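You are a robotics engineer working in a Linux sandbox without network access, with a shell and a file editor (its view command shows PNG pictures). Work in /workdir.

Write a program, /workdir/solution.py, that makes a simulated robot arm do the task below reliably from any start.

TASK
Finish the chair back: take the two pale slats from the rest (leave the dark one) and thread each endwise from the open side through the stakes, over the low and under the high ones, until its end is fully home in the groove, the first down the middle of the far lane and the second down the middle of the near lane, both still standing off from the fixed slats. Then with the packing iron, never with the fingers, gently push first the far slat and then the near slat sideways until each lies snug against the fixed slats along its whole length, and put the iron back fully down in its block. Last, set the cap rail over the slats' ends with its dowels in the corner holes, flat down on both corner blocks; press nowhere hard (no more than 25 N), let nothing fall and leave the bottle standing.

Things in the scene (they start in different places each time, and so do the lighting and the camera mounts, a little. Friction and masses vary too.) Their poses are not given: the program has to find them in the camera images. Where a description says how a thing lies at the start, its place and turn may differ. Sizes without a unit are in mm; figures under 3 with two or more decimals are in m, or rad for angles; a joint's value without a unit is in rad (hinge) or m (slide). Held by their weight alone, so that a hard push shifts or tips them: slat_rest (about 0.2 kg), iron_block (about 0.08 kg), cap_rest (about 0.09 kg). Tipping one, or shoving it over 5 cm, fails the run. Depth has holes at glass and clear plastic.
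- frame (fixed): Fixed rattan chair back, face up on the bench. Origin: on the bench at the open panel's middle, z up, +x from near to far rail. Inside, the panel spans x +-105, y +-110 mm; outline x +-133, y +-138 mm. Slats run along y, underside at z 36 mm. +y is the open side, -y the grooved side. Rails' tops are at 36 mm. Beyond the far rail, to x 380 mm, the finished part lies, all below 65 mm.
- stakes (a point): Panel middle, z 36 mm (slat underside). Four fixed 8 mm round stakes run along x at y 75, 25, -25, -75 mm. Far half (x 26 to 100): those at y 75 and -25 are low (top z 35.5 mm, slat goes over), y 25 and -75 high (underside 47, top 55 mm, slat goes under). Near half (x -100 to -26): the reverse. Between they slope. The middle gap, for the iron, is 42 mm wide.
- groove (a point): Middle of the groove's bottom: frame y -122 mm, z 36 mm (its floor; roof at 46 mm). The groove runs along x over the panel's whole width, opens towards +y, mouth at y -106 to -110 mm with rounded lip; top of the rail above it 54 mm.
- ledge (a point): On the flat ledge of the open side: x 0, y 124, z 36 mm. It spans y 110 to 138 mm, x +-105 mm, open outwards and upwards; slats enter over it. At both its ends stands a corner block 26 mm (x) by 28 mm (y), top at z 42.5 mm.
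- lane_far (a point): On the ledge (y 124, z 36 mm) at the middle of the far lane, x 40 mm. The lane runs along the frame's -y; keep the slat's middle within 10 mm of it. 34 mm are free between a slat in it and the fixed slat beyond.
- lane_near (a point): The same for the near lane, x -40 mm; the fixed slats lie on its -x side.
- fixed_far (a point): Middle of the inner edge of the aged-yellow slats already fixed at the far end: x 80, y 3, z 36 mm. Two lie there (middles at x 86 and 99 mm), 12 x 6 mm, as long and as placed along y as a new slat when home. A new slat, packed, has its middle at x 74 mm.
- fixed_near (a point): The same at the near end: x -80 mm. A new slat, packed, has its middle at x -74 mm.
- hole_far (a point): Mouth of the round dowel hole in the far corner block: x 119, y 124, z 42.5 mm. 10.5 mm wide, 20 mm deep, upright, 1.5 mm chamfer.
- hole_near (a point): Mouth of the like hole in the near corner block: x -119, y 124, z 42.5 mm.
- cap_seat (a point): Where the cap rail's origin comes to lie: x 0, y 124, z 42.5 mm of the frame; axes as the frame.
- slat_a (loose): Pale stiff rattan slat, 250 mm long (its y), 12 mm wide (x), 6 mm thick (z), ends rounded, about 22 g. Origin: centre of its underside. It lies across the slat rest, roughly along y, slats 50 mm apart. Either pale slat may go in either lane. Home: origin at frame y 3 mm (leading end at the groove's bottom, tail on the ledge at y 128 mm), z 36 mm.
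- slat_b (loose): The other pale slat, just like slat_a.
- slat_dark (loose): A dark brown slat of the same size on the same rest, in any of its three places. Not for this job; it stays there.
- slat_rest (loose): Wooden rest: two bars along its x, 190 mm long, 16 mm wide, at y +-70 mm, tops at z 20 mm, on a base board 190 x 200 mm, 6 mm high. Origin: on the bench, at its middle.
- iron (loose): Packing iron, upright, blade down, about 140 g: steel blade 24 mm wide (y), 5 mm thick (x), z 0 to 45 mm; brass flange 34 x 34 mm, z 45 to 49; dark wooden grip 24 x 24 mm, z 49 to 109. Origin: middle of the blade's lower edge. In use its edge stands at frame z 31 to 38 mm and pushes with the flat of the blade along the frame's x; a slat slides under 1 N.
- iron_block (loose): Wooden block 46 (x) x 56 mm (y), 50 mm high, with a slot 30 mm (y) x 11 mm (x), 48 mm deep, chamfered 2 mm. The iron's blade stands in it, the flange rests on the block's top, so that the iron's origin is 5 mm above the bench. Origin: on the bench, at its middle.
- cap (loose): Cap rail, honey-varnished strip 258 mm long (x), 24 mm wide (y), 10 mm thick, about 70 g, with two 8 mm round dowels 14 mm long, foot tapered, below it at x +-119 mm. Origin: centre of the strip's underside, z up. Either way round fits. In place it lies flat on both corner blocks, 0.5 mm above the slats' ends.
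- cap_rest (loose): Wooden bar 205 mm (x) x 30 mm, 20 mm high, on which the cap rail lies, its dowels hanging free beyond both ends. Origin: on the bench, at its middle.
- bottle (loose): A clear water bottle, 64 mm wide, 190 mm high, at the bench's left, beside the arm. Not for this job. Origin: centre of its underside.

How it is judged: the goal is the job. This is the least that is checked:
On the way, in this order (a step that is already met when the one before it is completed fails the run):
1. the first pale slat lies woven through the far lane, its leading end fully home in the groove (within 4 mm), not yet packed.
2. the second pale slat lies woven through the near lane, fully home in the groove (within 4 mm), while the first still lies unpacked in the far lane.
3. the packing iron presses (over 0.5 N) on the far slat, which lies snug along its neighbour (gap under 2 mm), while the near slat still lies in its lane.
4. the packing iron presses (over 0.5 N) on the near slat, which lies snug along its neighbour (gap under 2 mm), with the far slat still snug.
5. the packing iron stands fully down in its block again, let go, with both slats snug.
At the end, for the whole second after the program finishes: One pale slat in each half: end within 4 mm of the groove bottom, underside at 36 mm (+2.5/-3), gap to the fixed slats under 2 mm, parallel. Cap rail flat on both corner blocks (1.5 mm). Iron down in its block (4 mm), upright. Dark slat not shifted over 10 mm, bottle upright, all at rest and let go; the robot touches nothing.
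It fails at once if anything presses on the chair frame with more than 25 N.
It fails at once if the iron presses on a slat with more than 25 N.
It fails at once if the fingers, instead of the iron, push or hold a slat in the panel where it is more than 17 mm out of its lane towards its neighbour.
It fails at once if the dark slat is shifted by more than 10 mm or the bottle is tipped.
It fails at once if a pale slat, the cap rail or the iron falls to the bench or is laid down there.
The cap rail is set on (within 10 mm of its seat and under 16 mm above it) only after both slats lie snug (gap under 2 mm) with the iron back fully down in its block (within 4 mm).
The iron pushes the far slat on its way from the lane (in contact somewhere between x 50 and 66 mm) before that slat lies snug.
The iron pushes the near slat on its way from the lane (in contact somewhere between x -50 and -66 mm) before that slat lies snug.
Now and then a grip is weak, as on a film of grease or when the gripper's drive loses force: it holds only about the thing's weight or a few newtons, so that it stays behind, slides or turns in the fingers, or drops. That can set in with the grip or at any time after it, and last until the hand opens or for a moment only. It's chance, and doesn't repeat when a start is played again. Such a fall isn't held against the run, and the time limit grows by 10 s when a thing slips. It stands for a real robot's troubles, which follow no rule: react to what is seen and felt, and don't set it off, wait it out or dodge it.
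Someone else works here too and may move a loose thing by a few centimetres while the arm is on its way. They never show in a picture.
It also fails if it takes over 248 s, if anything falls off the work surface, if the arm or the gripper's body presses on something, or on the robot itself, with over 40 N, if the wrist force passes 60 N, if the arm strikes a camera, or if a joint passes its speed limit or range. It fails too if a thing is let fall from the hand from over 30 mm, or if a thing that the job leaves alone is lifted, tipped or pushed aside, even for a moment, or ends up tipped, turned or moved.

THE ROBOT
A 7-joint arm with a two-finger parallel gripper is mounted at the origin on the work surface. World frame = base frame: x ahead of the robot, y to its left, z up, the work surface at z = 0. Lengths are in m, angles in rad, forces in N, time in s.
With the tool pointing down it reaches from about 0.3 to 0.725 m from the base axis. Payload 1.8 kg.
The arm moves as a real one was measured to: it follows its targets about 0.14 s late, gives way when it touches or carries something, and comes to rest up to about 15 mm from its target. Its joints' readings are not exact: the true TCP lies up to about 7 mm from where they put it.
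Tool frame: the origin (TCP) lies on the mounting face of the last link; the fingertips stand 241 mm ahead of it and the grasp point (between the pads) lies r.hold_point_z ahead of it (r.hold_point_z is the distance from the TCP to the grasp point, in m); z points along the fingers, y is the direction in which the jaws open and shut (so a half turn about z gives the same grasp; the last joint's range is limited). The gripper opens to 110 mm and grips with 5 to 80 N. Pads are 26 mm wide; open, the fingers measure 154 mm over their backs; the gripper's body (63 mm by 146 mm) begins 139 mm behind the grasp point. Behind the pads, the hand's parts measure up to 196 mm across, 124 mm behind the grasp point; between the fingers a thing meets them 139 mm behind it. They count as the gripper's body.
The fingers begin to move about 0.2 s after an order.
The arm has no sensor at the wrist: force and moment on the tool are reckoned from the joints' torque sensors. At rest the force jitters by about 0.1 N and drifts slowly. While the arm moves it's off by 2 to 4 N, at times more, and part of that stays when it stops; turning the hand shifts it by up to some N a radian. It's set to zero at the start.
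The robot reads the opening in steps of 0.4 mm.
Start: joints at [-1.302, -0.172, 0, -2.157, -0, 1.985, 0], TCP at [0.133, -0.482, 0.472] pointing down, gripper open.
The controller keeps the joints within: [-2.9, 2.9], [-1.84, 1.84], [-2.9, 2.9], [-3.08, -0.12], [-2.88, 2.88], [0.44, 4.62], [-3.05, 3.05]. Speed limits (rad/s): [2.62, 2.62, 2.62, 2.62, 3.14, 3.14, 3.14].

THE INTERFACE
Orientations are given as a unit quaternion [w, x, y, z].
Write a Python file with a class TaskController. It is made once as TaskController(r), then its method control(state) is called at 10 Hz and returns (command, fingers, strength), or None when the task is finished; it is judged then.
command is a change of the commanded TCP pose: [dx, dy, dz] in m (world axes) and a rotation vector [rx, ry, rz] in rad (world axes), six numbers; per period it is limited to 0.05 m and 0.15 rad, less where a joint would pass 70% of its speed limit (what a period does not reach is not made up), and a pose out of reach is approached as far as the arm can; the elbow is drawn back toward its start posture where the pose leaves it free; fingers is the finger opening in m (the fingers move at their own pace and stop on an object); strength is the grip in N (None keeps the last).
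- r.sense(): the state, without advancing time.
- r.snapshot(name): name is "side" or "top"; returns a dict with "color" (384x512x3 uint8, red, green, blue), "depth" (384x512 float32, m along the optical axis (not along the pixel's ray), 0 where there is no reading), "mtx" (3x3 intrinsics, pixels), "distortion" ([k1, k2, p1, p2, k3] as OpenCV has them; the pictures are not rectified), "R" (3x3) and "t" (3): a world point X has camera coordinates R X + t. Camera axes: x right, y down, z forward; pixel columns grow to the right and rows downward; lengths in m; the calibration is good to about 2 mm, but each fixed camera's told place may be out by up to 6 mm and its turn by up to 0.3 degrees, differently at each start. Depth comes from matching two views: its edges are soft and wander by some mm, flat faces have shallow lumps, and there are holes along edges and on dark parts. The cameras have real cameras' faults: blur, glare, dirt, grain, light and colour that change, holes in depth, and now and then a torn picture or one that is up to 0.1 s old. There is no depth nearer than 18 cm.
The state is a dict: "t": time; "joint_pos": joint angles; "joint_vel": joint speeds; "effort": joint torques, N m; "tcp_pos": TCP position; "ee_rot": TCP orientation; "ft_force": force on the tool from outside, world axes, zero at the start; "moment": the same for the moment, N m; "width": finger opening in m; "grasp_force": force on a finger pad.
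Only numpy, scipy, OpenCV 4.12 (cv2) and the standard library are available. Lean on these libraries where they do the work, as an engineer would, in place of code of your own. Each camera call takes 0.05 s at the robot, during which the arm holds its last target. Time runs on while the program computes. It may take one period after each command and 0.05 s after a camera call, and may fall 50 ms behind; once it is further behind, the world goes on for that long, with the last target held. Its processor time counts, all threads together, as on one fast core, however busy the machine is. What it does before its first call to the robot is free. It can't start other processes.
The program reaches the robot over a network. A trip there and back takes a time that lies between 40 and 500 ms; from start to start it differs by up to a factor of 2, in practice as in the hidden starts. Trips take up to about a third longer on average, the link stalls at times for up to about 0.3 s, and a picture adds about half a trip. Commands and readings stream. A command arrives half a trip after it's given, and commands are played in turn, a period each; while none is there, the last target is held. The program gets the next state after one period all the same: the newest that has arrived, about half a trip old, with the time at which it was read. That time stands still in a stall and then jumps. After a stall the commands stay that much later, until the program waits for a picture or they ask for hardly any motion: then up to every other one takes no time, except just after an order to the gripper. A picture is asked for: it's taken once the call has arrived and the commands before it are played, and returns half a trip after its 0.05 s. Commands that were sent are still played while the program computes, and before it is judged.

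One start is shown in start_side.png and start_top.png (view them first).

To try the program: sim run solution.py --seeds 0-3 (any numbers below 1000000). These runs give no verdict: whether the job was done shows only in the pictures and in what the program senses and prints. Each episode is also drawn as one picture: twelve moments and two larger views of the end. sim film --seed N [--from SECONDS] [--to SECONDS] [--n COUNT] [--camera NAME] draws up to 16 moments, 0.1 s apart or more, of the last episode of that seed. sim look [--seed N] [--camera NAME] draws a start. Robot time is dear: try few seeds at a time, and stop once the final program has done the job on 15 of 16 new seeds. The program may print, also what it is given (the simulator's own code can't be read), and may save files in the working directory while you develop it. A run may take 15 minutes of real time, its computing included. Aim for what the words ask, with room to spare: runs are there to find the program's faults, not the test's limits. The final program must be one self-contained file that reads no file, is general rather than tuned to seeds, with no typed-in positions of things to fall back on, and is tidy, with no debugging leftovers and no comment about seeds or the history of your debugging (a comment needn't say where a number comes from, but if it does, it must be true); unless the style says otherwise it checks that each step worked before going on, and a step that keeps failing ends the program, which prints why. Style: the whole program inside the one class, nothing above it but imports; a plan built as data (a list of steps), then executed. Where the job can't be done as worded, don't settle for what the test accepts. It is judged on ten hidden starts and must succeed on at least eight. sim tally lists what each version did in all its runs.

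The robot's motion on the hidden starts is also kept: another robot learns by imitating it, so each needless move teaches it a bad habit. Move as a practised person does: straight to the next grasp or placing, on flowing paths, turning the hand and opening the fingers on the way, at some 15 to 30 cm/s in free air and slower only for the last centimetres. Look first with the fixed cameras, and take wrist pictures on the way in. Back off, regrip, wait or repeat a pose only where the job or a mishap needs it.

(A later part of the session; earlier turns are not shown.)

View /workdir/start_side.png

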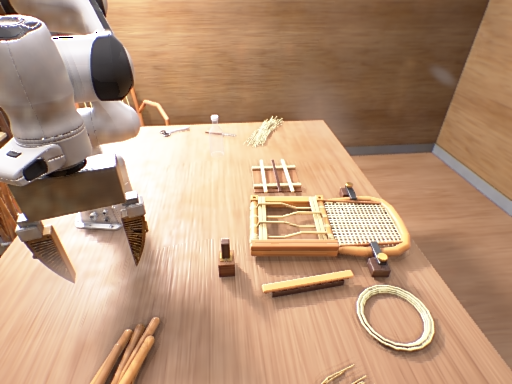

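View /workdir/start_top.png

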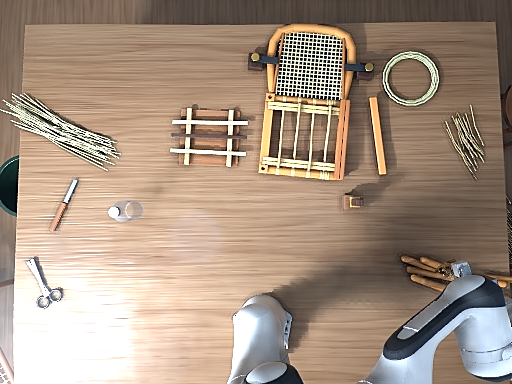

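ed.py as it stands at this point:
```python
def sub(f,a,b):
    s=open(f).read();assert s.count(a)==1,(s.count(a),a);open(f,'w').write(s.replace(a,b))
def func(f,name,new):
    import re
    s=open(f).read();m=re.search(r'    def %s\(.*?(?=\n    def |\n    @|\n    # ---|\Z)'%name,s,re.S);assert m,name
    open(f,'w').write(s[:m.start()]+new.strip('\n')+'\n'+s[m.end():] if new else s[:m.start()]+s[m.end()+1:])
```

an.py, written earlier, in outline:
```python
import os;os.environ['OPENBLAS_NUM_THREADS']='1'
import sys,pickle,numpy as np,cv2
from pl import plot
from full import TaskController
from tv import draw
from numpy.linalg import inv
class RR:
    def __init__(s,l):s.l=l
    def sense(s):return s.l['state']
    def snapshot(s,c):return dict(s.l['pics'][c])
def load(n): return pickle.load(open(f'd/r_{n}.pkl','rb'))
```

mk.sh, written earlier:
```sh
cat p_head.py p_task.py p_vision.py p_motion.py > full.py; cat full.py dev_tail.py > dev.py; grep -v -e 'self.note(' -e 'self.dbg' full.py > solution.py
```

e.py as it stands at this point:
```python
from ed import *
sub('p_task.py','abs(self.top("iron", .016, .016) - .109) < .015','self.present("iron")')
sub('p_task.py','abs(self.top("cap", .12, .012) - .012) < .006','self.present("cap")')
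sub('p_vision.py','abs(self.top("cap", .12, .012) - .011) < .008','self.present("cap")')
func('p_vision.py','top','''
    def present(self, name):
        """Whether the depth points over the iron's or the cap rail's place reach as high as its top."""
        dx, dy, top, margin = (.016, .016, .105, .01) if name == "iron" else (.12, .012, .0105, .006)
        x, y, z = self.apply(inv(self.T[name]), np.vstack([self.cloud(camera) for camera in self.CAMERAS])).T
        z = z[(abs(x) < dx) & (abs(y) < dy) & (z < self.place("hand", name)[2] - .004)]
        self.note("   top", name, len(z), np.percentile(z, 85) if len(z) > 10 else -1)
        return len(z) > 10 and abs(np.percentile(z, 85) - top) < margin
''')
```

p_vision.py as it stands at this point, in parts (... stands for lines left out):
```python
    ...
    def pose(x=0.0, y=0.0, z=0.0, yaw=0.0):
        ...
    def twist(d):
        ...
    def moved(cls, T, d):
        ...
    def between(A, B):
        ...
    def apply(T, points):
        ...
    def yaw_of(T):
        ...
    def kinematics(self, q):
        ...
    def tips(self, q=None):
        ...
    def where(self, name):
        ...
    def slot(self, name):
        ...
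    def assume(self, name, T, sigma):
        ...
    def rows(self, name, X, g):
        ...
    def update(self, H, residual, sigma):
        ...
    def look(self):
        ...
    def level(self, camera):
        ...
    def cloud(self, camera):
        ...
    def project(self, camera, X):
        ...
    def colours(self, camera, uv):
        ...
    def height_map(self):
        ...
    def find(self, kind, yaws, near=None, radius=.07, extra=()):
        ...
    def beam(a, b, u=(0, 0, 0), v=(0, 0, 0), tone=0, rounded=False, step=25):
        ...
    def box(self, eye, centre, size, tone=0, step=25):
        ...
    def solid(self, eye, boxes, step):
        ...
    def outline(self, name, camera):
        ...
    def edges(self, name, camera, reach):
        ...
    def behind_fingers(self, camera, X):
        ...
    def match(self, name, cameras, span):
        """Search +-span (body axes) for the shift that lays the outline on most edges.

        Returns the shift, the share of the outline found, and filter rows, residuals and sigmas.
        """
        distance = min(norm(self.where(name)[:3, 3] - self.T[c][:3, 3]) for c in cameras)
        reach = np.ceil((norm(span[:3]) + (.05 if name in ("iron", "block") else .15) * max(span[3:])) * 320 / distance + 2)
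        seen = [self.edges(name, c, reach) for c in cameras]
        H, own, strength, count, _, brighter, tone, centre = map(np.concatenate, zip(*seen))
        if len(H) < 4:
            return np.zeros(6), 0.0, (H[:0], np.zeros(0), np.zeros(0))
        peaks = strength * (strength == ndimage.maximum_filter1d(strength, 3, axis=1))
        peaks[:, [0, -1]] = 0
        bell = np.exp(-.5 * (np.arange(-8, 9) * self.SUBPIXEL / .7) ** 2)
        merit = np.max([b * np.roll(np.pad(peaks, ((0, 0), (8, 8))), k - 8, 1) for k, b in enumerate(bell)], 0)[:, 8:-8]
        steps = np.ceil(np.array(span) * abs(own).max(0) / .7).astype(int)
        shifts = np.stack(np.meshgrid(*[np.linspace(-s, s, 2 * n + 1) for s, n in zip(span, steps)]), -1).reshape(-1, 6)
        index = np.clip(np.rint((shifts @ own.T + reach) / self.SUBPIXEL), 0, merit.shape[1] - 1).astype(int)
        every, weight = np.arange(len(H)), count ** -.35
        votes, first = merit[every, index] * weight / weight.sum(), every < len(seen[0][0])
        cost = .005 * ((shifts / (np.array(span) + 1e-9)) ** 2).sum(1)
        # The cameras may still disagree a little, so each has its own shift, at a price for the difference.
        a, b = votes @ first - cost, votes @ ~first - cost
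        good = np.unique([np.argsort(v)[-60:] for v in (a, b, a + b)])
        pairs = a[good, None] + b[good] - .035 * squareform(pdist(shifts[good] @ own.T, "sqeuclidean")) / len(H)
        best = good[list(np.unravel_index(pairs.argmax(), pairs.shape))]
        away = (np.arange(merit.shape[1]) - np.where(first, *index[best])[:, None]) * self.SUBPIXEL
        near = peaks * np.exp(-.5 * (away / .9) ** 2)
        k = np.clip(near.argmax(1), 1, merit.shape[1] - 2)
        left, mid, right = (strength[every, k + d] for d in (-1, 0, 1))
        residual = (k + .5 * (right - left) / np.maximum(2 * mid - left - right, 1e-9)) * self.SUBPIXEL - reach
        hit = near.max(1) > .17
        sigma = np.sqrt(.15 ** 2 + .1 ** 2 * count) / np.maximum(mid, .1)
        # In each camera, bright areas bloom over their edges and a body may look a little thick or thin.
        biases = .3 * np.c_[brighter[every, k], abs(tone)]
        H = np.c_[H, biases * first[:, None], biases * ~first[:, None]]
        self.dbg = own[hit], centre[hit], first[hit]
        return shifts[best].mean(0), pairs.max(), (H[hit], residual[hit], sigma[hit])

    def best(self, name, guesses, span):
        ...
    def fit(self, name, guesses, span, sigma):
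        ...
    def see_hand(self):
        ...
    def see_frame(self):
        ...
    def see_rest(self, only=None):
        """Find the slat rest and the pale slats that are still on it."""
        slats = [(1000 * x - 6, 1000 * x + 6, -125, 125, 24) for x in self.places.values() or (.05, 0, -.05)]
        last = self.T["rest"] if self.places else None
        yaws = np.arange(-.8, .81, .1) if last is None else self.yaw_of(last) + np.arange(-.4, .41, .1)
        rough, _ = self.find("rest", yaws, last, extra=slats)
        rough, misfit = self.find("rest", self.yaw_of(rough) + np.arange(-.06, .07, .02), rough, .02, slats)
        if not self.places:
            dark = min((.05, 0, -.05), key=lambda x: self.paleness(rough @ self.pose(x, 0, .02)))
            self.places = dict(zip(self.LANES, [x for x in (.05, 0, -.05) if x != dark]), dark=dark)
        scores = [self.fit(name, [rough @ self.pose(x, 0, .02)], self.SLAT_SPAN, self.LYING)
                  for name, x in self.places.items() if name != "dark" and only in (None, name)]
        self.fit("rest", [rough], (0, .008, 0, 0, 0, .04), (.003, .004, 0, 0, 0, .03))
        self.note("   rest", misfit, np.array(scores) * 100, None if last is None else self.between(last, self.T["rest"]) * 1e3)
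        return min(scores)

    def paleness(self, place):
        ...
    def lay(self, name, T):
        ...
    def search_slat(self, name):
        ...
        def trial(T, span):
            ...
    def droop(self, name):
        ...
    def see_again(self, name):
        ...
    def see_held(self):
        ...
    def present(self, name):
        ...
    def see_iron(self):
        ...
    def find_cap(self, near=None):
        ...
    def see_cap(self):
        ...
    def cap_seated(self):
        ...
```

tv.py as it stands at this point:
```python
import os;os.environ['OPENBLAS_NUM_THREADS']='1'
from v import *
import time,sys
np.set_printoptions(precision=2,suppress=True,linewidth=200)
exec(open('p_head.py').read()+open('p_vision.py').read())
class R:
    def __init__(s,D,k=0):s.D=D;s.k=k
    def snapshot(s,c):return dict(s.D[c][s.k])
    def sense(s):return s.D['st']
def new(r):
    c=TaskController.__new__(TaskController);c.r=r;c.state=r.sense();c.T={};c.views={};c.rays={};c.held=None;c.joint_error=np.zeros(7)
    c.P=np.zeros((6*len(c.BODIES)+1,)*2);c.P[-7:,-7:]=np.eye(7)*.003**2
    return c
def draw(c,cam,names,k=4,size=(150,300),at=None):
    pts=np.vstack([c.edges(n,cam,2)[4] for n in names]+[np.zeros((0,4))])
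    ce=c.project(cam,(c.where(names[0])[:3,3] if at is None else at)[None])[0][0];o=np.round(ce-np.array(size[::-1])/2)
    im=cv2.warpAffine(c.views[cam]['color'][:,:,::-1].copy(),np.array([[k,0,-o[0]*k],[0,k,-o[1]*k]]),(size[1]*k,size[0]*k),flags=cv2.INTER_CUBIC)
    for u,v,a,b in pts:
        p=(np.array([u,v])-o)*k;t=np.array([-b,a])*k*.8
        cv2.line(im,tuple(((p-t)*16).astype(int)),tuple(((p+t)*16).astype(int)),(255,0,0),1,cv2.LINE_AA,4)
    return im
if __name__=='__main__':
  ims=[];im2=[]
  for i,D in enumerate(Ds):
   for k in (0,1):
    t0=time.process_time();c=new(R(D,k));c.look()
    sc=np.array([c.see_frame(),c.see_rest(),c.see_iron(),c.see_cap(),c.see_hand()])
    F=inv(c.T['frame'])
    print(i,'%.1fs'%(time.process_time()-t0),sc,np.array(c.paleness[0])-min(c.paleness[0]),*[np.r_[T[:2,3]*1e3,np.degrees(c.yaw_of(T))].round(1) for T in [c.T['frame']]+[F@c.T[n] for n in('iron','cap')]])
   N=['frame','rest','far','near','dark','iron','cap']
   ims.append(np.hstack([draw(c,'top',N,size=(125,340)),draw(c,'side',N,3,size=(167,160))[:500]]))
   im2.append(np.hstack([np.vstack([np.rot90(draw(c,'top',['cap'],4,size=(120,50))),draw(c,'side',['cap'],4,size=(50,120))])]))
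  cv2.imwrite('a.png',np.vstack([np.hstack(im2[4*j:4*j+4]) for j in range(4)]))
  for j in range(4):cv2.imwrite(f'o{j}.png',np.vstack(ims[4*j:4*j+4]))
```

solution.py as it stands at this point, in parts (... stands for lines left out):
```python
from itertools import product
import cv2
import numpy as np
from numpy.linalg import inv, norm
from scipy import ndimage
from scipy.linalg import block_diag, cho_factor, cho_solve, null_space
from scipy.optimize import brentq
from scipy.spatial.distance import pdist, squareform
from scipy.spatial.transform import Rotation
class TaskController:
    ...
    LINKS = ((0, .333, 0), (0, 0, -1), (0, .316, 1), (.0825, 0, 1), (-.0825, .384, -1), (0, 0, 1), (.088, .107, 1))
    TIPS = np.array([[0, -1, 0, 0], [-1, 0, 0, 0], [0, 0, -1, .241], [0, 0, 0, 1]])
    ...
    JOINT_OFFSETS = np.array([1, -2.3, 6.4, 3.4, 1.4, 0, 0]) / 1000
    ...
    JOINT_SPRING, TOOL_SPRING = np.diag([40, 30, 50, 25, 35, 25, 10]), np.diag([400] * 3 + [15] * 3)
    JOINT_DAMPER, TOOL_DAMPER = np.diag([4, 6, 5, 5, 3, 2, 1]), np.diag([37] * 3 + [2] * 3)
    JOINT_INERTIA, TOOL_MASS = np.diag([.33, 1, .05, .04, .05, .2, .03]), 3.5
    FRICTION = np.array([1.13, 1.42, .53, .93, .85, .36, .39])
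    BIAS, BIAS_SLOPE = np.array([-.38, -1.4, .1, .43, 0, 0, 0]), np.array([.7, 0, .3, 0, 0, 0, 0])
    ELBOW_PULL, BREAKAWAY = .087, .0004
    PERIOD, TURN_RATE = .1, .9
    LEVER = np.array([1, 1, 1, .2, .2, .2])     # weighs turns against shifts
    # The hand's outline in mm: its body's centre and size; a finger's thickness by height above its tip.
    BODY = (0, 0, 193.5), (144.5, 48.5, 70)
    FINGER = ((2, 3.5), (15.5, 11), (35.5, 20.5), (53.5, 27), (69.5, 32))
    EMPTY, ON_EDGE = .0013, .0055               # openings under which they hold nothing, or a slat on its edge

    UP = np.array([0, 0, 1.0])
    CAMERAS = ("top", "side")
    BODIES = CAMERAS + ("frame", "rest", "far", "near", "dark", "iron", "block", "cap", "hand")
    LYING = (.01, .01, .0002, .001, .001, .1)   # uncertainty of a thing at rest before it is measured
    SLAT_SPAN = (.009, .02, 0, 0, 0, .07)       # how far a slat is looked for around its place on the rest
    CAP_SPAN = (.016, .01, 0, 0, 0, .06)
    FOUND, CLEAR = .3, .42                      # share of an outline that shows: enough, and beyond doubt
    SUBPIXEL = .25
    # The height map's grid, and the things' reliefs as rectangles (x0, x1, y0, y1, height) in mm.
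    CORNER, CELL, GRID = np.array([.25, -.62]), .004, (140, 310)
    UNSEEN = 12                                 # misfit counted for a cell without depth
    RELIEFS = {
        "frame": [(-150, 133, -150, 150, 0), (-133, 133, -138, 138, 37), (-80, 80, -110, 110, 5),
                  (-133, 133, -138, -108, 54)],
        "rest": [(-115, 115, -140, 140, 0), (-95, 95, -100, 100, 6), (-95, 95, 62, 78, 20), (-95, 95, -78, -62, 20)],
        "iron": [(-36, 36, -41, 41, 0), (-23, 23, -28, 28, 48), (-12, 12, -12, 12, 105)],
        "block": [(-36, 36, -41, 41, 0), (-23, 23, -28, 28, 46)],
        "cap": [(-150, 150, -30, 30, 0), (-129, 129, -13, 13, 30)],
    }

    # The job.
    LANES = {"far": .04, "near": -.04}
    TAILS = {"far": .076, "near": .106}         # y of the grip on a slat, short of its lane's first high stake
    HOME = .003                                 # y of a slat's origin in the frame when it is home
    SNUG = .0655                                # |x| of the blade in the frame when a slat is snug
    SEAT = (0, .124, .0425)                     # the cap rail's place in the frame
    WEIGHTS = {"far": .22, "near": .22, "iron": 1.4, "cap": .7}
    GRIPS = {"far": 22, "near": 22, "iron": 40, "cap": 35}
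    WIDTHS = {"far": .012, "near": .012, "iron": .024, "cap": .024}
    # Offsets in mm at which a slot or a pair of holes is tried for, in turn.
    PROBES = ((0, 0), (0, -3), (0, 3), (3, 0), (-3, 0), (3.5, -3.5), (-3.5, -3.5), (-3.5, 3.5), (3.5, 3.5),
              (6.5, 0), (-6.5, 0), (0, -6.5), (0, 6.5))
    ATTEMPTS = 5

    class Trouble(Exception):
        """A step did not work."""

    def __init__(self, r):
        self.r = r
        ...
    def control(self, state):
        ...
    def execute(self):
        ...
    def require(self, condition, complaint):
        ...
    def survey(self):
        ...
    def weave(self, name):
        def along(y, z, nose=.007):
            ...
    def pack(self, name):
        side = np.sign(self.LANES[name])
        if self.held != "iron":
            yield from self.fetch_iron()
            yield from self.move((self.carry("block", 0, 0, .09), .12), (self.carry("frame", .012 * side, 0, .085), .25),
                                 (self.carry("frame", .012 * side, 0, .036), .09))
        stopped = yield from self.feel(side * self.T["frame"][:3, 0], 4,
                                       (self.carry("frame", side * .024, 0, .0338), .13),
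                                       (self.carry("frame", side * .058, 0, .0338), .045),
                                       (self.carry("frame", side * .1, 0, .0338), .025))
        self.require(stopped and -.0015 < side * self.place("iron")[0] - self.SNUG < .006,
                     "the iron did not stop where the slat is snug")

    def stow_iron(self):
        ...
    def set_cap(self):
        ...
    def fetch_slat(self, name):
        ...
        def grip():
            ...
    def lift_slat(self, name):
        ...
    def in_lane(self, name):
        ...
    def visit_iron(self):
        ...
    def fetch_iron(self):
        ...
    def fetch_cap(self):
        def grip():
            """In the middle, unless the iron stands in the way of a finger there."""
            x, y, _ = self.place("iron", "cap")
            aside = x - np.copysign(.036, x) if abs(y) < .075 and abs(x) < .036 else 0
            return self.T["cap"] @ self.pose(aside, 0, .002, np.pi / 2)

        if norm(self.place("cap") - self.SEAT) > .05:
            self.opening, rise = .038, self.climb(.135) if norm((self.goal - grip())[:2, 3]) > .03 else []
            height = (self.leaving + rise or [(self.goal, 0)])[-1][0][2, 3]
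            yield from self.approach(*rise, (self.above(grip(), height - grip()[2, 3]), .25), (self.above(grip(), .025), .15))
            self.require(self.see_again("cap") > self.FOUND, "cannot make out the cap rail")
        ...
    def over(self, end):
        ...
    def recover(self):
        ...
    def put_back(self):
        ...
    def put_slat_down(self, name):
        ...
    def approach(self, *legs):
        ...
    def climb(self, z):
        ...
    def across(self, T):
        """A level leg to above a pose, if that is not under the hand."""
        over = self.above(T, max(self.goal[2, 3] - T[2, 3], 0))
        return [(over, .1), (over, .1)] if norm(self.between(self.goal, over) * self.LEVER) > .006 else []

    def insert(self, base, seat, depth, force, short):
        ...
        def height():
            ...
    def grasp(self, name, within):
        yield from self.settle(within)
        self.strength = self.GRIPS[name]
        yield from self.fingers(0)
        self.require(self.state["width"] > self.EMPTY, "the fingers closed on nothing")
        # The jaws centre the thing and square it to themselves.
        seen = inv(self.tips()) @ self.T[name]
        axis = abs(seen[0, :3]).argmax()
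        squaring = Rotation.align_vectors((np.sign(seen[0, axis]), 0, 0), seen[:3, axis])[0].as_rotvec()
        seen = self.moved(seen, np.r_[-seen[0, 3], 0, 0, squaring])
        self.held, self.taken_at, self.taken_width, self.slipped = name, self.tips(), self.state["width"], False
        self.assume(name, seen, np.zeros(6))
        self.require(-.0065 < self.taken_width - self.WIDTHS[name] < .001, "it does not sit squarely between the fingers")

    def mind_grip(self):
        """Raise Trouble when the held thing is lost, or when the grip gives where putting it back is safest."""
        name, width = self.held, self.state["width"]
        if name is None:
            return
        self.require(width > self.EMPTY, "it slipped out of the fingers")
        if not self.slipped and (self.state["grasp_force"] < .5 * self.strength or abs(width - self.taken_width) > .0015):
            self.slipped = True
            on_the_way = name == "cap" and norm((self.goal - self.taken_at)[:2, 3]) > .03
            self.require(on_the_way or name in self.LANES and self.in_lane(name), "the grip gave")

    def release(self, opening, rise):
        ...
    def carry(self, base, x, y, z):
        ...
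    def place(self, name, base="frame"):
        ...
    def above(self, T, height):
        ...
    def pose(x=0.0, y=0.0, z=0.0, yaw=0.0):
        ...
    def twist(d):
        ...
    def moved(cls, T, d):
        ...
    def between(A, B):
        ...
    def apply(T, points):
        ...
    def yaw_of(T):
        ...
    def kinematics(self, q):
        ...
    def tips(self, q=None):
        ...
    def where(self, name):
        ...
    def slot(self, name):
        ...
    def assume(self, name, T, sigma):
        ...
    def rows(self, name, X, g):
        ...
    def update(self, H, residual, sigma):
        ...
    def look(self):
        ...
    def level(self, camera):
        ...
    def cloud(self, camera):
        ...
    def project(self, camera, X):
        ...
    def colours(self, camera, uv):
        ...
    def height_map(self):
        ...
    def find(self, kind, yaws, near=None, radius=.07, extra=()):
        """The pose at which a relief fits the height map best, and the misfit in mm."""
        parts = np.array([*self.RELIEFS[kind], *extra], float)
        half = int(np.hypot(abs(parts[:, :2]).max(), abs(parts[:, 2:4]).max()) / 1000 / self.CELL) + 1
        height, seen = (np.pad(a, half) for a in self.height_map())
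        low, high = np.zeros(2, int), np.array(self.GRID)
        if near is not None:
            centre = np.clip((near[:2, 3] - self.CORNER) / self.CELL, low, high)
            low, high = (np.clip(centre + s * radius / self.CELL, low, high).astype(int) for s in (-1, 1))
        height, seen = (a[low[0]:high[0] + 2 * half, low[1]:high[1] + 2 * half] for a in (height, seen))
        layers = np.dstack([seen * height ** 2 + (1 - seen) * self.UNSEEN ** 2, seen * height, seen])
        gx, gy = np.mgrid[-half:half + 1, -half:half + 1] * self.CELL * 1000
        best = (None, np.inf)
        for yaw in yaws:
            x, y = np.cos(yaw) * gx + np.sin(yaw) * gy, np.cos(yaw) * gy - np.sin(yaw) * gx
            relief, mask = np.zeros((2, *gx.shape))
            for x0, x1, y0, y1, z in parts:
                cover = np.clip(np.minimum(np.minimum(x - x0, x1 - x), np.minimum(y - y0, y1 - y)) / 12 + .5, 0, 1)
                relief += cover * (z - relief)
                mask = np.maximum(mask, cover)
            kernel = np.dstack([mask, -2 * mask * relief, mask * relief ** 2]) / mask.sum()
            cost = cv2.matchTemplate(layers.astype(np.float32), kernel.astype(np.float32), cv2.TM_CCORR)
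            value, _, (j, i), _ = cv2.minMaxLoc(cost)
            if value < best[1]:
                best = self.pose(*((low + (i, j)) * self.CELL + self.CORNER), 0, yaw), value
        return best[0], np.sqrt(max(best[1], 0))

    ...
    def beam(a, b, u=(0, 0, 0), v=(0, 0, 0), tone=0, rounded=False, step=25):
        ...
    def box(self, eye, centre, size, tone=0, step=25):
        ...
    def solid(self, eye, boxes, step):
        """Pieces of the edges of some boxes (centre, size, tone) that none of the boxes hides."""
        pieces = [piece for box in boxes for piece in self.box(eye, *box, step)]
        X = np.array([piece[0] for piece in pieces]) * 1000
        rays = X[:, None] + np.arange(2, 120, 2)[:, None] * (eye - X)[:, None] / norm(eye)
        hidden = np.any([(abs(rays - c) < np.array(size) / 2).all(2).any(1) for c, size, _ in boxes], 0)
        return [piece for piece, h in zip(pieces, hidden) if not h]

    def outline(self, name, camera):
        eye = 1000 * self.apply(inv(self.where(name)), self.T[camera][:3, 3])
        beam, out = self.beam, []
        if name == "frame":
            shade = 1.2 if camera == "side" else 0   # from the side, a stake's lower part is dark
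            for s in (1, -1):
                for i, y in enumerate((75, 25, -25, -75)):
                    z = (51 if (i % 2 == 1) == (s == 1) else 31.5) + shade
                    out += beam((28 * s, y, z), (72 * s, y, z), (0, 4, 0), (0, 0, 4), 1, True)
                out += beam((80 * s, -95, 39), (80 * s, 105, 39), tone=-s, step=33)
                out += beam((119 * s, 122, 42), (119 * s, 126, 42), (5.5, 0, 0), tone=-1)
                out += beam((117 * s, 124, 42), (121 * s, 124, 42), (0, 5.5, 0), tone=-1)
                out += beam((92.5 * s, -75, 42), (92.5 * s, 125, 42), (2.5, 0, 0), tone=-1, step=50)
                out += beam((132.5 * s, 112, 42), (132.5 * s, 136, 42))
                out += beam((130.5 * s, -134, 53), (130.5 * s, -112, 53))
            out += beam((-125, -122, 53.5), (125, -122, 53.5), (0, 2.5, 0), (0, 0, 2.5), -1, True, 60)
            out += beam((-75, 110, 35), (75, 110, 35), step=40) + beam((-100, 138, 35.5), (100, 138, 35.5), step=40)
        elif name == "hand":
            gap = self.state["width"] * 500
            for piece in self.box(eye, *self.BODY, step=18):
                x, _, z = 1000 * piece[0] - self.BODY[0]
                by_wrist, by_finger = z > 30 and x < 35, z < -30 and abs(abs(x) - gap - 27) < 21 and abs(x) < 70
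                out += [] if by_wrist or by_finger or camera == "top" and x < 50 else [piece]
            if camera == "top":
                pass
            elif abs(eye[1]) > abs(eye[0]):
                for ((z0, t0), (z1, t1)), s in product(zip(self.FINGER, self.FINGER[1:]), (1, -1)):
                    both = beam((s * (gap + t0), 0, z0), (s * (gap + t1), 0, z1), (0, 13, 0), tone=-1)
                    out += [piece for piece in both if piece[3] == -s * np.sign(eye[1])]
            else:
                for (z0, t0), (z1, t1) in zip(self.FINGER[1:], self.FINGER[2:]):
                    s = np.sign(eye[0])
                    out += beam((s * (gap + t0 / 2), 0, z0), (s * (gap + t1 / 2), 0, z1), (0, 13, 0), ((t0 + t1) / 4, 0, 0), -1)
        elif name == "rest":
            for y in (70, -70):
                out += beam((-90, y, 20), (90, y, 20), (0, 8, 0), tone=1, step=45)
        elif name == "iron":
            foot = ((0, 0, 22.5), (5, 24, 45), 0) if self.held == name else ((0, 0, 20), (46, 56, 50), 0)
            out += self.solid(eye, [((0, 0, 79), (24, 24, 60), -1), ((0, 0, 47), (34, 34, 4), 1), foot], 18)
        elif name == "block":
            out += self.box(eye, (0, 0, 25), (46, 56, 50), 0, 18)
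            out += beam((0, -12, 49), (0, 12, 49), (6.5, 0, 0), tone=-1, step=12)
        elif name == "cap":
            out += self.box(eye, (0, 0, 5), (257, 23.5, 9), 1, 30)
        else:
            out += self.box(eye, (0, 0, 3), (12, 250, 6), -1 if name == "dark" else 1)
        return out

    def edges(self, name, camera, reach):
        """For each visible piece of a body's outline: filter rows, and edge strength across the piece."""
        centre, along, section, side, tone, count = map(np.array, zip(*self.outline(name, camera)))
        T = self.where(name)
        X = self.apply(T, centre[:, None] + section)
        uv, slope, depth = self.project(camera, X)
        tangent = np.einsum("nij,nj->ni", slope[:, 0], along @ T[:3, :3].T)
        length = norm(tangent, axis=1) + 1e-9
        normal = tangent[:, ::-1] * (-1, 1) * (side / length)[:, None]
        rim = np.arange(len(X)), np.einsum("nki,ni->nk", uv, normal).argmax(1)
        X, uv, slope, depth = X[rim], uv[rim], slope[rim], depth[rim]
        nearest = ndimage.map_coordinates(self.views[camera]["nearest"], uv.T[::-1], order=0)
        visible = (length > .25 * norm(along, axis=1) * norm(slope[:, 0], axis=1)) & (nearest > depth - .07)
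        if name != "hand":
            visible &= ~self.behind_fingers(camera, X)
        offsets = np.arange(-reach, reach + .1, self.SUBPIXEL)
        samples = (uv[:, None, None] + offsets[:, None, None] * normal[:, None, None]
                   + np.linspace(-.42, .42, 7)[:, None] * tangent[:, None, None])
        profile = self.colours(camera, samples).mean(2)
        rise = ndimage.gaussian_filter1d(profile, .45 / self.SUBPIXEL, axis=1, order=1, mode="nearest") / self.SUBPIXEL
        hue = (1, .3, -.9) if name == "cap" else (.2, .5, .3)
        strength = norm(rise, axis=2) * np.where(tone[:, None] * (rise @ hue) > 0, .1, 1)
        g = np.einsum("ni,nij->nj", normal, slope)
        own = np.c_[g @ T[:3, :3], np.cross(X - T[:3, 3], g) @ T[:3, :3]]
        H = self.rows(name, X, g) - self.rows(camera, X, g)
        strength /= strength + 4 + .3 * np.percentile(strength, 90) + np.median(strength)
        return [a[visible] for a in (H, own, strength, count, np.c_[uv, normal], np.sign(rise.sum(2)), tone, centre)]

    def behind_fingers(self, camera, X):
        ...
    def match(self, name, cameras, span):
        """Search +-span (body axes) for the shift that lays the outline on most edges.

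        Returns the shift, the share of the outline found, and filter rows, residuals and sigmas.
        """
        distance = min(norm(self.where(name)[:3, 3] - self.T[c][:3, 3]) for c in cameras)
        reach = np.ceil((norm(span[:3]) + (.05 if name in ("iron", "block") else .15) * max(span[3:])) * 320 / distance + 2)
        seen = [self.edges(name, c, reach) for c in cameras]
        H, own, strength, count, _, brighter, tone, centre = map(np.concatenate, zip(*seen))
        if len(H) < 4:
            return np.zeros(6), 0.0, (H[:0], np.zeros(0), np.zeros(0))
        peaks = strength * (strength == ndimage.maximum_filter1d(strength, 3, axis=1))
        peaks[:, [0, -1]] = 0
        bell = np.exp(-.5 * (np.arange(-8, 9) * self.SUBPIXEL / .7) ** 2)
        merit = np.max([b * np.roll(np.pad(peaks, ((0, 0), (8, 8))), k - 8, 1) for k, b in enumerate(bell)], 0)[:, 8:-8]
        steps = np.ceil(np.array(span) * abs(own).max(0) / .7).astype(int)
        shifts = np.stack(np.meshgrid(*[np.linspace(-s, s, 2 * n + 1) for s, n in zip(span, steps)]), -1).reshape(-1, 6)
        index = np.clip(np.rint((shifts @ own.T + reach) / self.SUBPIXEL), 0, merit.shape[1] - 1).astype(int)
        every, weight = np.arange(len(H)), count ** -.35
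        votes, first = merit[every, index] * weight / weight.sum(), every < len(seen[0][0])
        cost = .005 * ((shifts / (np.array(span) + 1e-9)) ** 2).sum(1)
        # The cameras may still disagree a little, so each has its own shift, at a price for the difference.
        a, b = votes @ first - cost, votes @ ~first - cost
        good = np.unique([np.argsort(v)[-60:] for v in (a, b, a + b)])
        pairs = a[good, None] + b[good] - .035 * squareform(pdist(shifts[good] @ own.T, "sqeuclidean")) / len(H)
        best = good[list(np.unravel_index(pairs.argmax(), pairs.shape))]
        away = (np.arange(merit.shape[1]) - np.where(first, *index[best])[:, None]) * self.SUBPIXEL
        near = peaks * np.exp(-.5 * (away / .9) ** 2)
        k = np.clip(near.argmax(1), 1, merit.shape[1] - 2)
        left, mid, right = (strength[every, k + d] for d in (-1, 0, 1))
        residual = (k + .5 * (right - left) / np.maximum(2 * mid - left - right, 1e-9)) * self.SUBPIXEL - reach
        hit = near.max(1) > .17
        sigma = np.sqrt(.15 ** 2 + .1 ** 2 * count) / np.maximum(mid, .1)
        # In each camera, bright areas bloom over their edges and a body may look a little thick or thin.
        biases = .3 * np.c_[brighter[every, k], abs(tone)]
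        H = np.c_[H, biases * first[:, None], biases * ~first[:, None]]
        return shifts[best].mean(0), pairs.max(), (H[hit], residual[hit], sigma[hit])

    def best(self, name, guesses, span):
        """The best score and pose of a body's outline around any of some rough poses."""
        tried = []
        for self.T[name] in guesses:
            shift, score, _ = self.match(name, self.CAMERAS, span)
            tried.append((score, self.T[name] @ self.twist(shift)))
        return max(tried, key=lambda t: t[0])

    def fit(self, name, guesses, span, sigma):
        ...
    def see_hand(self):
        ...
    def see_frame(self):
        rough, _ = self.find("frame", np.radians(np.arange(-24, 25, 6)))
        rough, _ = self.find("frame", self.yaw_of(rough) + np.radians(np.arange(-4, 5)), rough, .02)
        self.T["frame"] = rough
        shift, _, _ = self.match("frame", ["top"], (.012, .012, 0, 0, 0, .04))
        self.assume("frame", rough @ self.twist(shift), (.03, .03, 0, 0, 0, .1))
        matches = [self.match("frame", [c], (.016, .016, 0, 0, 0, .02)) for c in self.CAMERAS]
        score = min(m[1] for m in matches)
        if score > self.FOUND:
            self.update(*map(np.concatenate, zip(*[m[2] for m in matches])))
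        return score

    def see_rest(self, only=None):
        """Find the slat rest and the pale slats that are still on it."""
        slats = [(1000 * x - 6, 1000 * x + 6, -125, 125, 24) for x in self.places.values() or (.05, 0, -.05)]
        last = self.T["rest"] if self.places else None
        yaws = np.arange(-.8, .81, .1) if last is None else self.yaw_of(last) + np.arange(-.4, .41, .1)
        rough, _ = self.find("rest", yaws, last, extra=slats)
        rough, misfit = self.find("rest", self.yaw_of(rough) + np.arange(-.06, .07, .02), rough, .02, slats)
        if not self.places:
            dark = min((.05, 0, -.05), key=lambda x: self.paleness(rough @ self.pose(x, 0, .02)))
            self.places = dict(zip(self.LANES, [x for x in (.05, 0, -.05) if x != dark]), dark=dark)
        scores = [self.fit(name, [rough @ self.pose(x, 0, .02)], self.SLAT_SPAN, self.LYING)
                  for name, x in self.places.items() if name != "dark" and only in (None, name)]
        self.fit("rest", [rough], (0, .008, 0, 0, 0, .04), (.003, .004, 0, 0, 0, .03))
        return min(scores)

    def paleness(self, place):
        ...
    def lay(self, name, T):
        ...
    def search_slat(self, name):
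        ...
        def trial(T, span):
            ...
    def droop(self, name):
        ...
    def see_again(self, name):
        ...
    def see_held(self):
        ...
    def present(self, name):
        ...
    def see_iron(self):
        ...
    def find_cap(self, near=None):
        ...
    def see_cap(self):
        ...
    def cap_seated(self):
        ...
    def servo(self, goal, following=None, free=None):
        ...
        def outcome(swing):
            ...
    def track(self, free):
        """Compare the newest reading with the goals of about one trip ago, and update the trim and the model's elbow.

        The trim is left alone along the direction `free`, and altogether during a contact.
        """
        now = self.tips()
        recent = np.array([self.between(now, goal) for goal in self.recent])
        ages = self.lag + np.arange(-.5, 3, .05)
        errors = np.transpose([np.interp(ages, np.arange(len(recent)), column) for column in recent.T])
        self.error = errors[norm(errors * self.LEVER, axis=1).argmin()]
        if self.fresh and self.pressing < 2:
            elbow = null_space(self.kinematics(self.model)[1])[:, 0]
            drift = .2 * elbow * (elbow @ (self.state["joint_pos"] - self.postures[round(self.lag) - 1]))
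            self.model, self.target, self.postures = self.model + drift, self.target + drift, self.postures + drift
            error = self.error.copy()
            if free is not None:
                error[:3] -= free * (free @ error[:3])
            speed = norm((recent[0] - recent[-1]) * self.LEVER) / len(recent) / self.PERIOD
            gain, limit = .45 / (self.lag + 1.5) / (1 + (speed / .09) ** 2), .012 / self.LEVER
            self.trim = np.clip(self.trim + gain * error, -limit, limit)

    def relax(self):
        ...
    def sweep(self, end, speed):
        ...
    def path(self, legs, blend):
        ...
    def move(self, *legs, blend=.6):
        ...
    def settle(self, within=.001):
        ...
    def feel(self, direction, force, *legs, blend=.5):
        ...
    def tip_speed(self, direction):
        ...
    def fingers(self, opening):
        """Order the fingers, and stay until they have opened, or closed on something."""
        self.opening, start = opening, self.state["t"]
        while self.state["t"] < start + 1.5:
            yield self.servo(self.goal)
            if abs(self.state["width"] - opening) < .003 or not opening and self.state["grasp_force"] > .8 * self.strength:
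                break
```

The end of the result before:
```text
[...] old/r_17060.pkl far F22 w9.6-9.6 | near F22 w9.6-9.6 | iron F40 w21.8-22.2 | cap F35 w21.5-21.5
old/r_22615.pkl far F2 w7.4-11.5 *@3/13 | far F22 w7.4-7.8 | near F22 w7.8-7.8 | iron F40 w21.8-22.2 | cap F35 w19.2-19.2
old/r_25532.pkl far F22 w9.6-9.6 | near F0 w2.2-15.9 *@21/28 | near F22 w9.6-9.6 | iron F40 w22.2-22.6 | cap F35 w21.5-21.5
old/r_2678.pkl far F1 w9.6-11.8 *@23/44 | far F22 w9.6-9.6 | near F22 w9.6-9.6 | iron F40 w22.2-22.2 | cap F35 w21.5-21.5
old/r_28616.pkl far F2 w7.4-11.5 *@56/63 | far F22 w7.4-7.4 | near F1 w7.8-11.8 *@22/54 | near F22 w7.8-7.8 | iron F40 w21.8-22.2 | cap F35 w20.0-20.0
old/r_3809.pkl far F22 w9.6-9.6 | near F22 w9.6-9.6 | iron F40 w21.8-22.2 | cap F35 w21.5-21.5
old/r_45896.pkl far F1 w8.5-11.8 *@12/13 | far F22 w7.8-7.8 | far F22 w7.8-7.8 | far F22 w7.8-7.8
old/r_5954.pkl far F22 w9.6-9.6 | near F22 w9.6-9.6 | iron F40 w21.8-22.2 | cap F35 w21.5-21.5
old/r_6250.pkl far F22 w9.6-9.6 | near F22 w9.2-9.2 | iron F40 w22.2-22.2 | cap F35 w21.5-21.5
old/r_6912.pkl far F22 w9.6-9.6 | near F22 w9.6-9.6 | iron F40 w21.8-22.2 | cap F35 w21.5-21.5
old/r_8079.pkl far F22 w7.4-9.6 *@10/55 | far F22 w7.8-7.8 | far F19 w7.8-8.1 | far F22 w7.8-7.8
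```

```bash
cd /workdir && cat > e.py <<'EOF'
from ed import *
H,T,V,M='p_head.py','p_task.py','p_vision.py','p_motion.py'
sub(H,'''        "iron": [(-36, 36, -41, 41, 0), (-23, 23, -28, 28, 48), (-12, 12, -12, 12, 105)],
        "block": [(-36, 36, -41, 41, 0), (-23, 23, -28, 28, 46)],
''','')
sub(H,"# openings under which they hold nothing, or a slat on its edge","# openings under which the fingers hold nothing, or a slat on edge")
sub(T,"ATTEMPTS = 5","ATTEMPTS = 7")
s=open(T).read().replace(".0338",".033");open(T,'w').write(s)
sub(T,"[(over, .1), (over, .1)]","[(over, .1)]")
sub(T,'''            yield from self.move((self.carry("block", 0, 0, .09), .12), (self.carry("frame", .012 * side, 0, .085), .25),
''','''            yield from self.move((self.carry("block", 0, 0, .09), .12),
                                 (self.carry("frame", .012 * side, 0, .085), .25),
''')
sub(T,'''.25), (self.above(grip(), .025), .15))''','''.25),
                                     (self.above(grip(), .025), .15))''')
sub(T,'''< .001, "it does not sit squarely''','''< .001,
                     "it does not sit squarely''')
sub(T,'''        if not self.slipped and (self.state["grasp_force"] < .5 * self.strength or abs(width - self.taken_width) > .0015):
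''','''        weak = self.state["grasp_force"] < .5 * self.strength or abs(width - self.taken_width) > .0015
        if weak and not self.slipped:
''')
sub(V,'''        """The pose at which a relief fits the height map best, and the misfit in mm."""''','''        """The pose at which a relief fits the height map best."""''')
sub(V,"return best[0], np.sqrt(max(best[1], 0))","return best[0]")
s=open(V).read().replace("rough, _ = self.find","rough = self.find").replace("rough, misfit = self.find","rough = self.find").replace('"   rest", misfit,','"   rest",');open(V,'w').write(s)
func(V,'outline','''
    def outline(self, name, camera):
        """The pieces of a body's outline that a camera can show."""
        eye = 1000 * self.apply(inv(self.where(name)), self.T[camera][:3, 3])
        if name == "frame":
            return self.frame_outline(camera)
        if name == "hand":
            return self.hand_outline(camera, eye)
        if name == "rest":
            return [piece for y in (70, -70)
                    for piece in self.beam((-90, y, 20), (90, y, 20), (0, 8, 0), tone=1, step=45)]
        if name == "iron":
            foot = ((0, 0, 22.5), (5, 24, 45), 0) if self.held == name else ((0, 0, 20), (46, 56, 50), 0)
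            return self.solid(eye, [((0, 0, 79), (24, 24, 60), -1), ((0, 0, 47), (34, 34, 4), 1), foot], 18)
        if name == "block":
            slot = self.beam((0, -12, 49), (0, 12, 49), (6.5, 0, 0), tone=-1, step=12)
            return self.box(eye, (0, 0, 25), (46, 56, 50), 0, 18) + slot
        if name == "cap":
            return self.box(eye, (0, 0, 5), (257, 23.5, 9), 1, 30)
        return self.box(eye, (0, 0, 3), (12, 250, 6), -1 if name == "dark" else 1)

    def frame_outline(self, camera):
        """The stakes, the fixed slats, the dowel holes and the rails."""
        beam, out = self.beam, []
        shade = 1.2 if camera == "side" else 0  # from the side, a stake's lower part is dark
        for s in (1, -1):
            for i, y in enumerate((75, 25, -25, -75)):
                z = (51 if (i % 2 == 1) == (s == 1) else 31.5) + shade
                out += beam((28 * s, y, z), (72 * s, y, z), (0, 4, 0), (0, 0, 4), 1, True)
            out += beam((80 * s, -95, 39), (80 * s, 105, 39), tone=-s, step=33)
            out += beam((119 * s, 122, 42), (119 * s, 126, 42), (5.5, 0, 0), tone=-1)
            out += beam((117 * s, 124, 42), (121 * s, 124, 42), (0, 5.5, 0), tone=-1)
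            out += beam((92.5 * s, -75, 42), (92.5 * s, 125, 42), (2.5, 0, 0), tone=-1, step=50)
            out += beam((132.5 * s, 112, 42), (132.5 * s, 136, 42))
            out += beam((130.5 * s, -134, 53), (130.5 * s, -112, 53))
        out += beam((-125, -122, 53.5), (125, -122, 53.5), (0, 2.5, 0), (0, 0, 2.5), -1, True, 60)
        out += beam((-75, 110, 35), (75, 110, 35), step=40) + beam((-100, 138, 35.5), (100, 138, 35.5), step=40)
        return out

    def hand_outline(self, camera, eye):
        """The hand's body, except where the wrist or a finger joins it; from the side, the fingers too."""
        gap, out = self.state["width"] * 500, []
        for piece in self.box(eye, *self.BODY, step=18):
            x, _, z = 1000 * piece[0] - self.BODY[0]
            by_wrist, by_finger = z > 30 and x < 35, z < -30 and abs(abs(x) - gap - 27) < 21 and abs(x) < 70
            if not (by_wrist or by_finger or camera == "top" and x < 50):
                out.append(piece)
        if camera == "top":
            return out
        if abs(eye[1]) > abs(eye[0]):           # the fingers show side by side
            for ((z0, t0), (z1, t1)), s in product(zip(self.FINGER, self.FINGER[1:]), (1, -1)):
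                both = self.beam((s * (gap + t0), 0, z0), (s * (gap + t1), 0, z1), (0, 13, 0), tone=-1)
                out += [piece for piece in both if piece[3] == -s * np.sign(eye[1])]
        else:                                   # one hides the other
            s = np.sign(eye[0])
            for (z0, t0), (z1, t1) in zip(self.FINGER[1:], self.FINGER[2:]):
                out += self.beam((s * (gap + t0 / 2), 0, z0), (s * (gap + t1 / 2), 0, z1),
                                 (0, 13, 0), ((t0 + t1) / 4, 0, 0), -1)
        return out
''')
sub(V,'''        return [a[visible] for a in (H, own, strength, count, np.c_[uv, normal], np.sign(rise.sum(2)), tone, centre)]''','''        self.dbg = np.c_[uv, normal][visible]
        return [a[visible] for a in (H, own, strength, count, np.sign(rise.sum(2)), tone)]''')
sub(V,"H, own, strength, count, _, brighter, tone, centre = map","H, own, strength, count, brighter, tone = map")
sub(V,"        self.dbg = own[hit], centre[hit], first[hit]\n","")
sub(V,'''        reach = np.ceil((norm(span[:3]) + (.05 if name in ("iron", "block") else .15) * max(span[3:])) * 320 / distance + 2)
''','''        radius = .05 if name in ("iron", "block") else .15
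        reach = np.ceil((norm(span[:3]) + radius * max(span[3:])) * 320 / distance + 2)
''')
sub(V,'''        for self.T[name] in guesses:
            shift, score, _ = self.match(name, self.CAMERAS, span)
            tried.append((score, self.T[name] @ self.twist(shift)))''','''        for guess in guesses:
            self.T[name] = guess
            shift, score, _ = self.match(name, self.CAMERAS, span)
            tried.append((score, guess @ self.twist(shift)))''')
sub(M,'''        self.error = errors[norm(errors * self.LEVER, axis=1).argmin()]
''','''        error = errors[norm(errors * self.LEVER, axis=1).argmin()]
        self.dbg_error = error.copy()
''')
sub(M,"            error = self.error.copy()\n","")
sub(M,'''            if abs(self.state["width"] - opening) < .003 or not opening and self.state["grasp_force"] > .8 * self.strength:
''','''            gripping = not opening and self.state["grasp_force"] > .8 * self.strength
            if gripping or abs(self.state["width"] - opening) < .003:
''')
sub('dev_tail.py','s.error','s.dbg_error')
sub('tv.py','c.edges(n,cam,2)[4]','(c.edges(n,cam,2),c.dbg)[1]')
EOF
python3 e.py; sh mk.sh; awk 'length>120{print FNR": "length}' solution.py; python3 -m pyflakes solution.py 2>&1 | head
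cat > t_moved.py <<'EOF'
import an,glob,numpy as np,time
from numpy.linalg import inv,norm
rng=np.random.default_rng(0)
for f in sorted(glob.glob('d/r_*.pkl')):
    L,looks,T,je=an.load(f[4:-4])
    c0=an.TaskController(an.RR(looks[0]));list(c0.survey())
    X=np.vstack([c0.cloud(k) for k in c0.CAMERAS]);X=X[(X[:,2]>.165)&(X[:,2]<.21)&(X[:,1]>.2)&(X[:,1]<.8)&(X[:,0]>.15)&(X[:,0]<.9)]
    b=np.median(X,0) if len(X) else np.full(3,np.nan)
    h=np.array([(inv(l['tips'])@np.r_[b,1])[:3] for l in L]);d=norm(np.maximum(abs(h[:,:2])-(.098,.032),0),axis=1)
    print(f,'bottle',b*1e3,len(X),'hand clearance to axis %.0f'%(d.min()*1e3),h[d.argmin()]*1e3)
    for name,li in (('rest',1),('iron',-5),('block',-4),('cap',-3)):
        out=[]
        for k in range(5):
            c=an.restore(looks[li]);c.places=dict(c0.places);c.see_hand()
            key='far' if name=='rest' else name
            true=c.T[key].copy();a=rng.uniform(0,6.28);r=rng.uniform(.012,.04);yaw=rng.uniform(-.25,.25)
            D=c.moved(c.T[name],np.r_[r*np.cos(a),r*np.sin(a),0,0,0,yaw])@inv(c.T[name])
            for n in (['rest','far','near'] if name=='rest' else [name]): c.T[n]=D@c.T[n]
            s=c.see_rest('far') if name=='rest' else c.see_again(name)
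            e=c.between(true,c.T[key])*1e3
            out.append('%.2f (%.1f %.1f %.0f)'%(s,e[0],e[1],e[5]))
        print('  ',name,*out)
EOF
python3 t_moved.py
```

```text
343: 122
d/r_13801.pkl bottle [408.4 393.  183.8] 85 hand clearance to axis 23 [-120.9  -29.   126.3]
   rest 0.65 (0.3 -0.1 -1) 0.65 (0.3 -0.1 -1) 0.64 (0.3 -0.1 -1) 0.65 (0.3 -0.1 -1) 0.65 (0.3 -0.1 -1)
   iron 0.27 (16.3 32.3 21) 0.44 (-0.0 -0.0 -3) 0.41 (-0.5 0.8 -124) 0.42 (-0.1 -0.0 -21) 0.25 (31.0 -3.8 75)
   block 0.55 (0.2 -0.7 22) 0.55 (0.3 -0.7 28) 0.52 (0.1 -0.7 1) 0.28 (-17.5 21.8 -89) 0.55 (0.2 -0.7 20)
   cap 0.48 (-0.8 0.4 -1) 0.50 (-0.9 0.4 -1) 0.51 (-0.9 0.5 -1) 0.51 (-0.7 0.5 -1) 0.51 (-0.7 0.5 -1)
d/r_15954.pkl bottle [436.9 344.4 180.8] 32 hand clearance to axis 63 [ -5.4  95.2 129.7]
   rest 0.58 (-0.3 -0.3 5) 0.60 (-0.3 -0.3 6) 0.59 (-0.3 -0.2 5) 0.59 (-0.3 -0.2 5) 0.61 (-0.3 -0.3 6)
   iron 0.49 (-0.3 -0.3 1) 0.50 (-0.3 -0.4 -1) 0.50 (-0.3 -0.4 1) 0.40 (-0.3 0.1 76) 0.49 (-0.3 -0.4 1)
   block 0.52 (-0.7 -1.0 -6) 0.52 (-0.7 -1.0 -5) 0.33 (-25.6 12.2 -50) 0.51 (-0.7 -1.0 -5) 0.25 (12.0 -35.9 -117)
   cap 0.53 (1.6 -0.6 2) 0.51 (0.8 -0.6 3) 0.52 (0.7 -0.7 3) 0.51 (0.9 -0.6 2) 0.52 (0.8 -0.6 2)
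d/r_18847.pkl bottle [397.1 444.3 183.9] 84 hand clearance to axis 86 [ -4.2 117.9 132.9]
   rest 0.70 (0.2 -0.2 -3) 0.70 (0.2 -0.2 -3) 0.70 (0.2 -0.2 -3) 0.71 (0.2 -0.2 -3) 0.71 (0.2 -0.2 -3)
   iron 0.52 (-0.4 -0.3 11) 0.50 (-0.4 -0.3 17) 0.30 (-19.6 -54.0 -96) 0.50 (-0.3 -0.3 14) 0.38 (-2.8 -7.8 44)
   block 0.59 (-1.0 -1.5 19) 0.60 (-1.0 -1.5 19) 0.57 (-0.9 -1.3 21) 0.59 (-0.9 -1.5 28) 0.57 (-0.9 -1.3 22)
   cap 0.54 (-1.0 -0.2 -2) 0.54 (-1.0 -0.2 -2) 0.54 (-1.0 -0.2 -2) 0.54 (-0.8 -0.4 -1) 0.54 (-0.8 -0.4 -1)
d/r_22290.pkl bottle [342.8 332.3 186.6] 99 hand clearance to axis 17 [-115.2   24.5  110.5]
   rest 0.73 (0.1 0.4 -1) 0.71 (0.1 0.4 -1) 0.71 (0.1 0.3 -1) 0.71 (0.1 0.4 -1) 0.72 (0.1 0.4 -1)
   iron 0.56 (-0.0 -0.4 11) 0.55 (0.2 0.2 -1) 0.37 (0.0 28.8 -161) 0.56 (0.2 -0.3 -3) 0.55 (0.0 0.0 9)
   block 0.58 (-0.3 -1.8 13) 0.57 (-0.3 -1.7 12) 0.58 (-0.3 -1.8 13) 0.59 (-0.3 -1.8 14) 0.58 (-0.3 -1.8 13)
   cap 0.50 (-0.8 -0.5 4) 0.51 (-0.4 -0.5 3) 0.51 (-0.4 -0.5 3) 0.49 (-0.8 -0.5 4) 0.51 (-0.5 -0.4 3)
d/r_2465.pkl bottle [439.5 400.6 185.3] 85 hand clearance to axis 31 [-122.1   51.9  133.6]
   rest 0.61 (0.1 -0.4 3) 0.61 (0.1 -0.4 3) 0.62 (0.1 -0.4 3) 0.61 (0.1 -0.4 3) 0.61 (0.1 -0.4 3)
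   iron 0.29 (-32.3 17.1 -207) 0.43 (-0.2 -0.3 -27) 0.23 (-15.0 30.8 -137) 0.51 (0.2 0.0 -7) 0.51 (0.2 0.0 -8)
   block 0.57 (0.2 -1.0 5) 0.56 (0.2 -0.8 9) 0.60 (0.2 -0.9 5) 0.57 (0.2 -0.9 6) 0.55 (0.4 -0.9 1)
   cap 0.42 (-0.2 2.4 -30) 0.42 (0.1 0.6 -10) 0.42 (0.1 0.6 -9) 0.42 (0.1 2.3 -27) 0.42 (0.1 2.3 -27)
d/r_26879.pkl bottle [331.4 388.6 185.9] 99 hand clearance to axis 74 [-171.9   39.3  131.5]
   rest 0.73 (-0.0 0.6 -1) 0.73 (-0.1 0.6 -1) 0.73 (-0.0 0.6 -0) 0.73 (-0.1 0.7 -1) 0.73 (-0.1 0.6 -0)
   iron 0.28 (22.5 23.2 -110) 0.28 (13.2 33.7 32) 0.34 (-0.4 0.3 -385) 0.44 (0.2 -0.4 39) 0.45 (0.2 -0.4 40)
   block 0.54 (0.3 -1.0 50) 0.55 (0.3 -1.0 49) 0.55 (0.3 -0.9 49) 0.52 (0.3 -1.0 47) 0.54 (0.3 -0.9 52)
   cap 0.51 (0.0 -0.1 -0) 0.52 (0.0 -0.1 -0) 0.51 (0.0 -0.1 -0) 0.50 (-0.0 -0.2 0) 0.49 (-0.5 -0.0 -0)
d/r_28931.pkl bottle [315.7 317.2 186.9] 88 hand clearance to axis 85 [-182.6   33.2  141.9]
   rest 0.66 (0.2 0.3 1) 0.66 (0.2 0.3 1) 0.66 (0.2 0.3 1) 0.66 (0.2 0.4 1) 0.65 (0.2 0.2 1)
   iron 0.49 (0.1 -0.4 -13) 0.39 (1.7 10.8 10) 0.33 (0.3 52.4 142) 0.36 (2.1 12.2 16) 0.33 (5.2 17.8 -84)
   block 0.62 (0.4 -1.4 6) 0.61 (0.4 -1.4 5) 0.61 (0.3 -1.4 7) 0.62 (0.3 -1.4 6) 0.63 (0.4 -1.4 5)
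   cap 0.46 (-0.4 0.1 -2) 0.48 (-0.5 -0.0 -0) 0.48 (-0.2 -0.0 -1) 0.48 (-0.2 0.0 -1) 0.49 (-1.0 -0.1 -3)
d/r_8327.pkl bottle [274.7 317.6 187.8] 95 hand clearance to axis 110 [-207.9  -35.   117.3]
   rest 0.71 (-0.2 0.9 0) 0.71 (-0.2 0.9 0) 0.73 (-0.2 0.9 0) 0.71 (-0.2 0.9 0) 0.71 (-0.2 0.8 0)
   iron 0.49 (-0.7 -0.7 17) 0.50 (-0.7 -0.5 19) 0.29 (13.2 36.9 86) 0.48 (0.0 -1.2 -24) 0.48 (-0.8 -0.8 19)
   block 0.60 (-0.2 -1.0 4) 0.61 (0.5 -1.3 -25) 0.60 (0.4 -1.3 -22) 0.57 (-0.4 -1.1 16) 0.57 (-0.4 -1.1 14)
   cap 0.56 (-0.4 -0.6 1) 0.54 (-0.5 -0.8 2) 0.55 (-0.5 -0.7 2) 0.55 (-0.5 -0.8 2) 0.56 (-0.4 -0.6 1)
```

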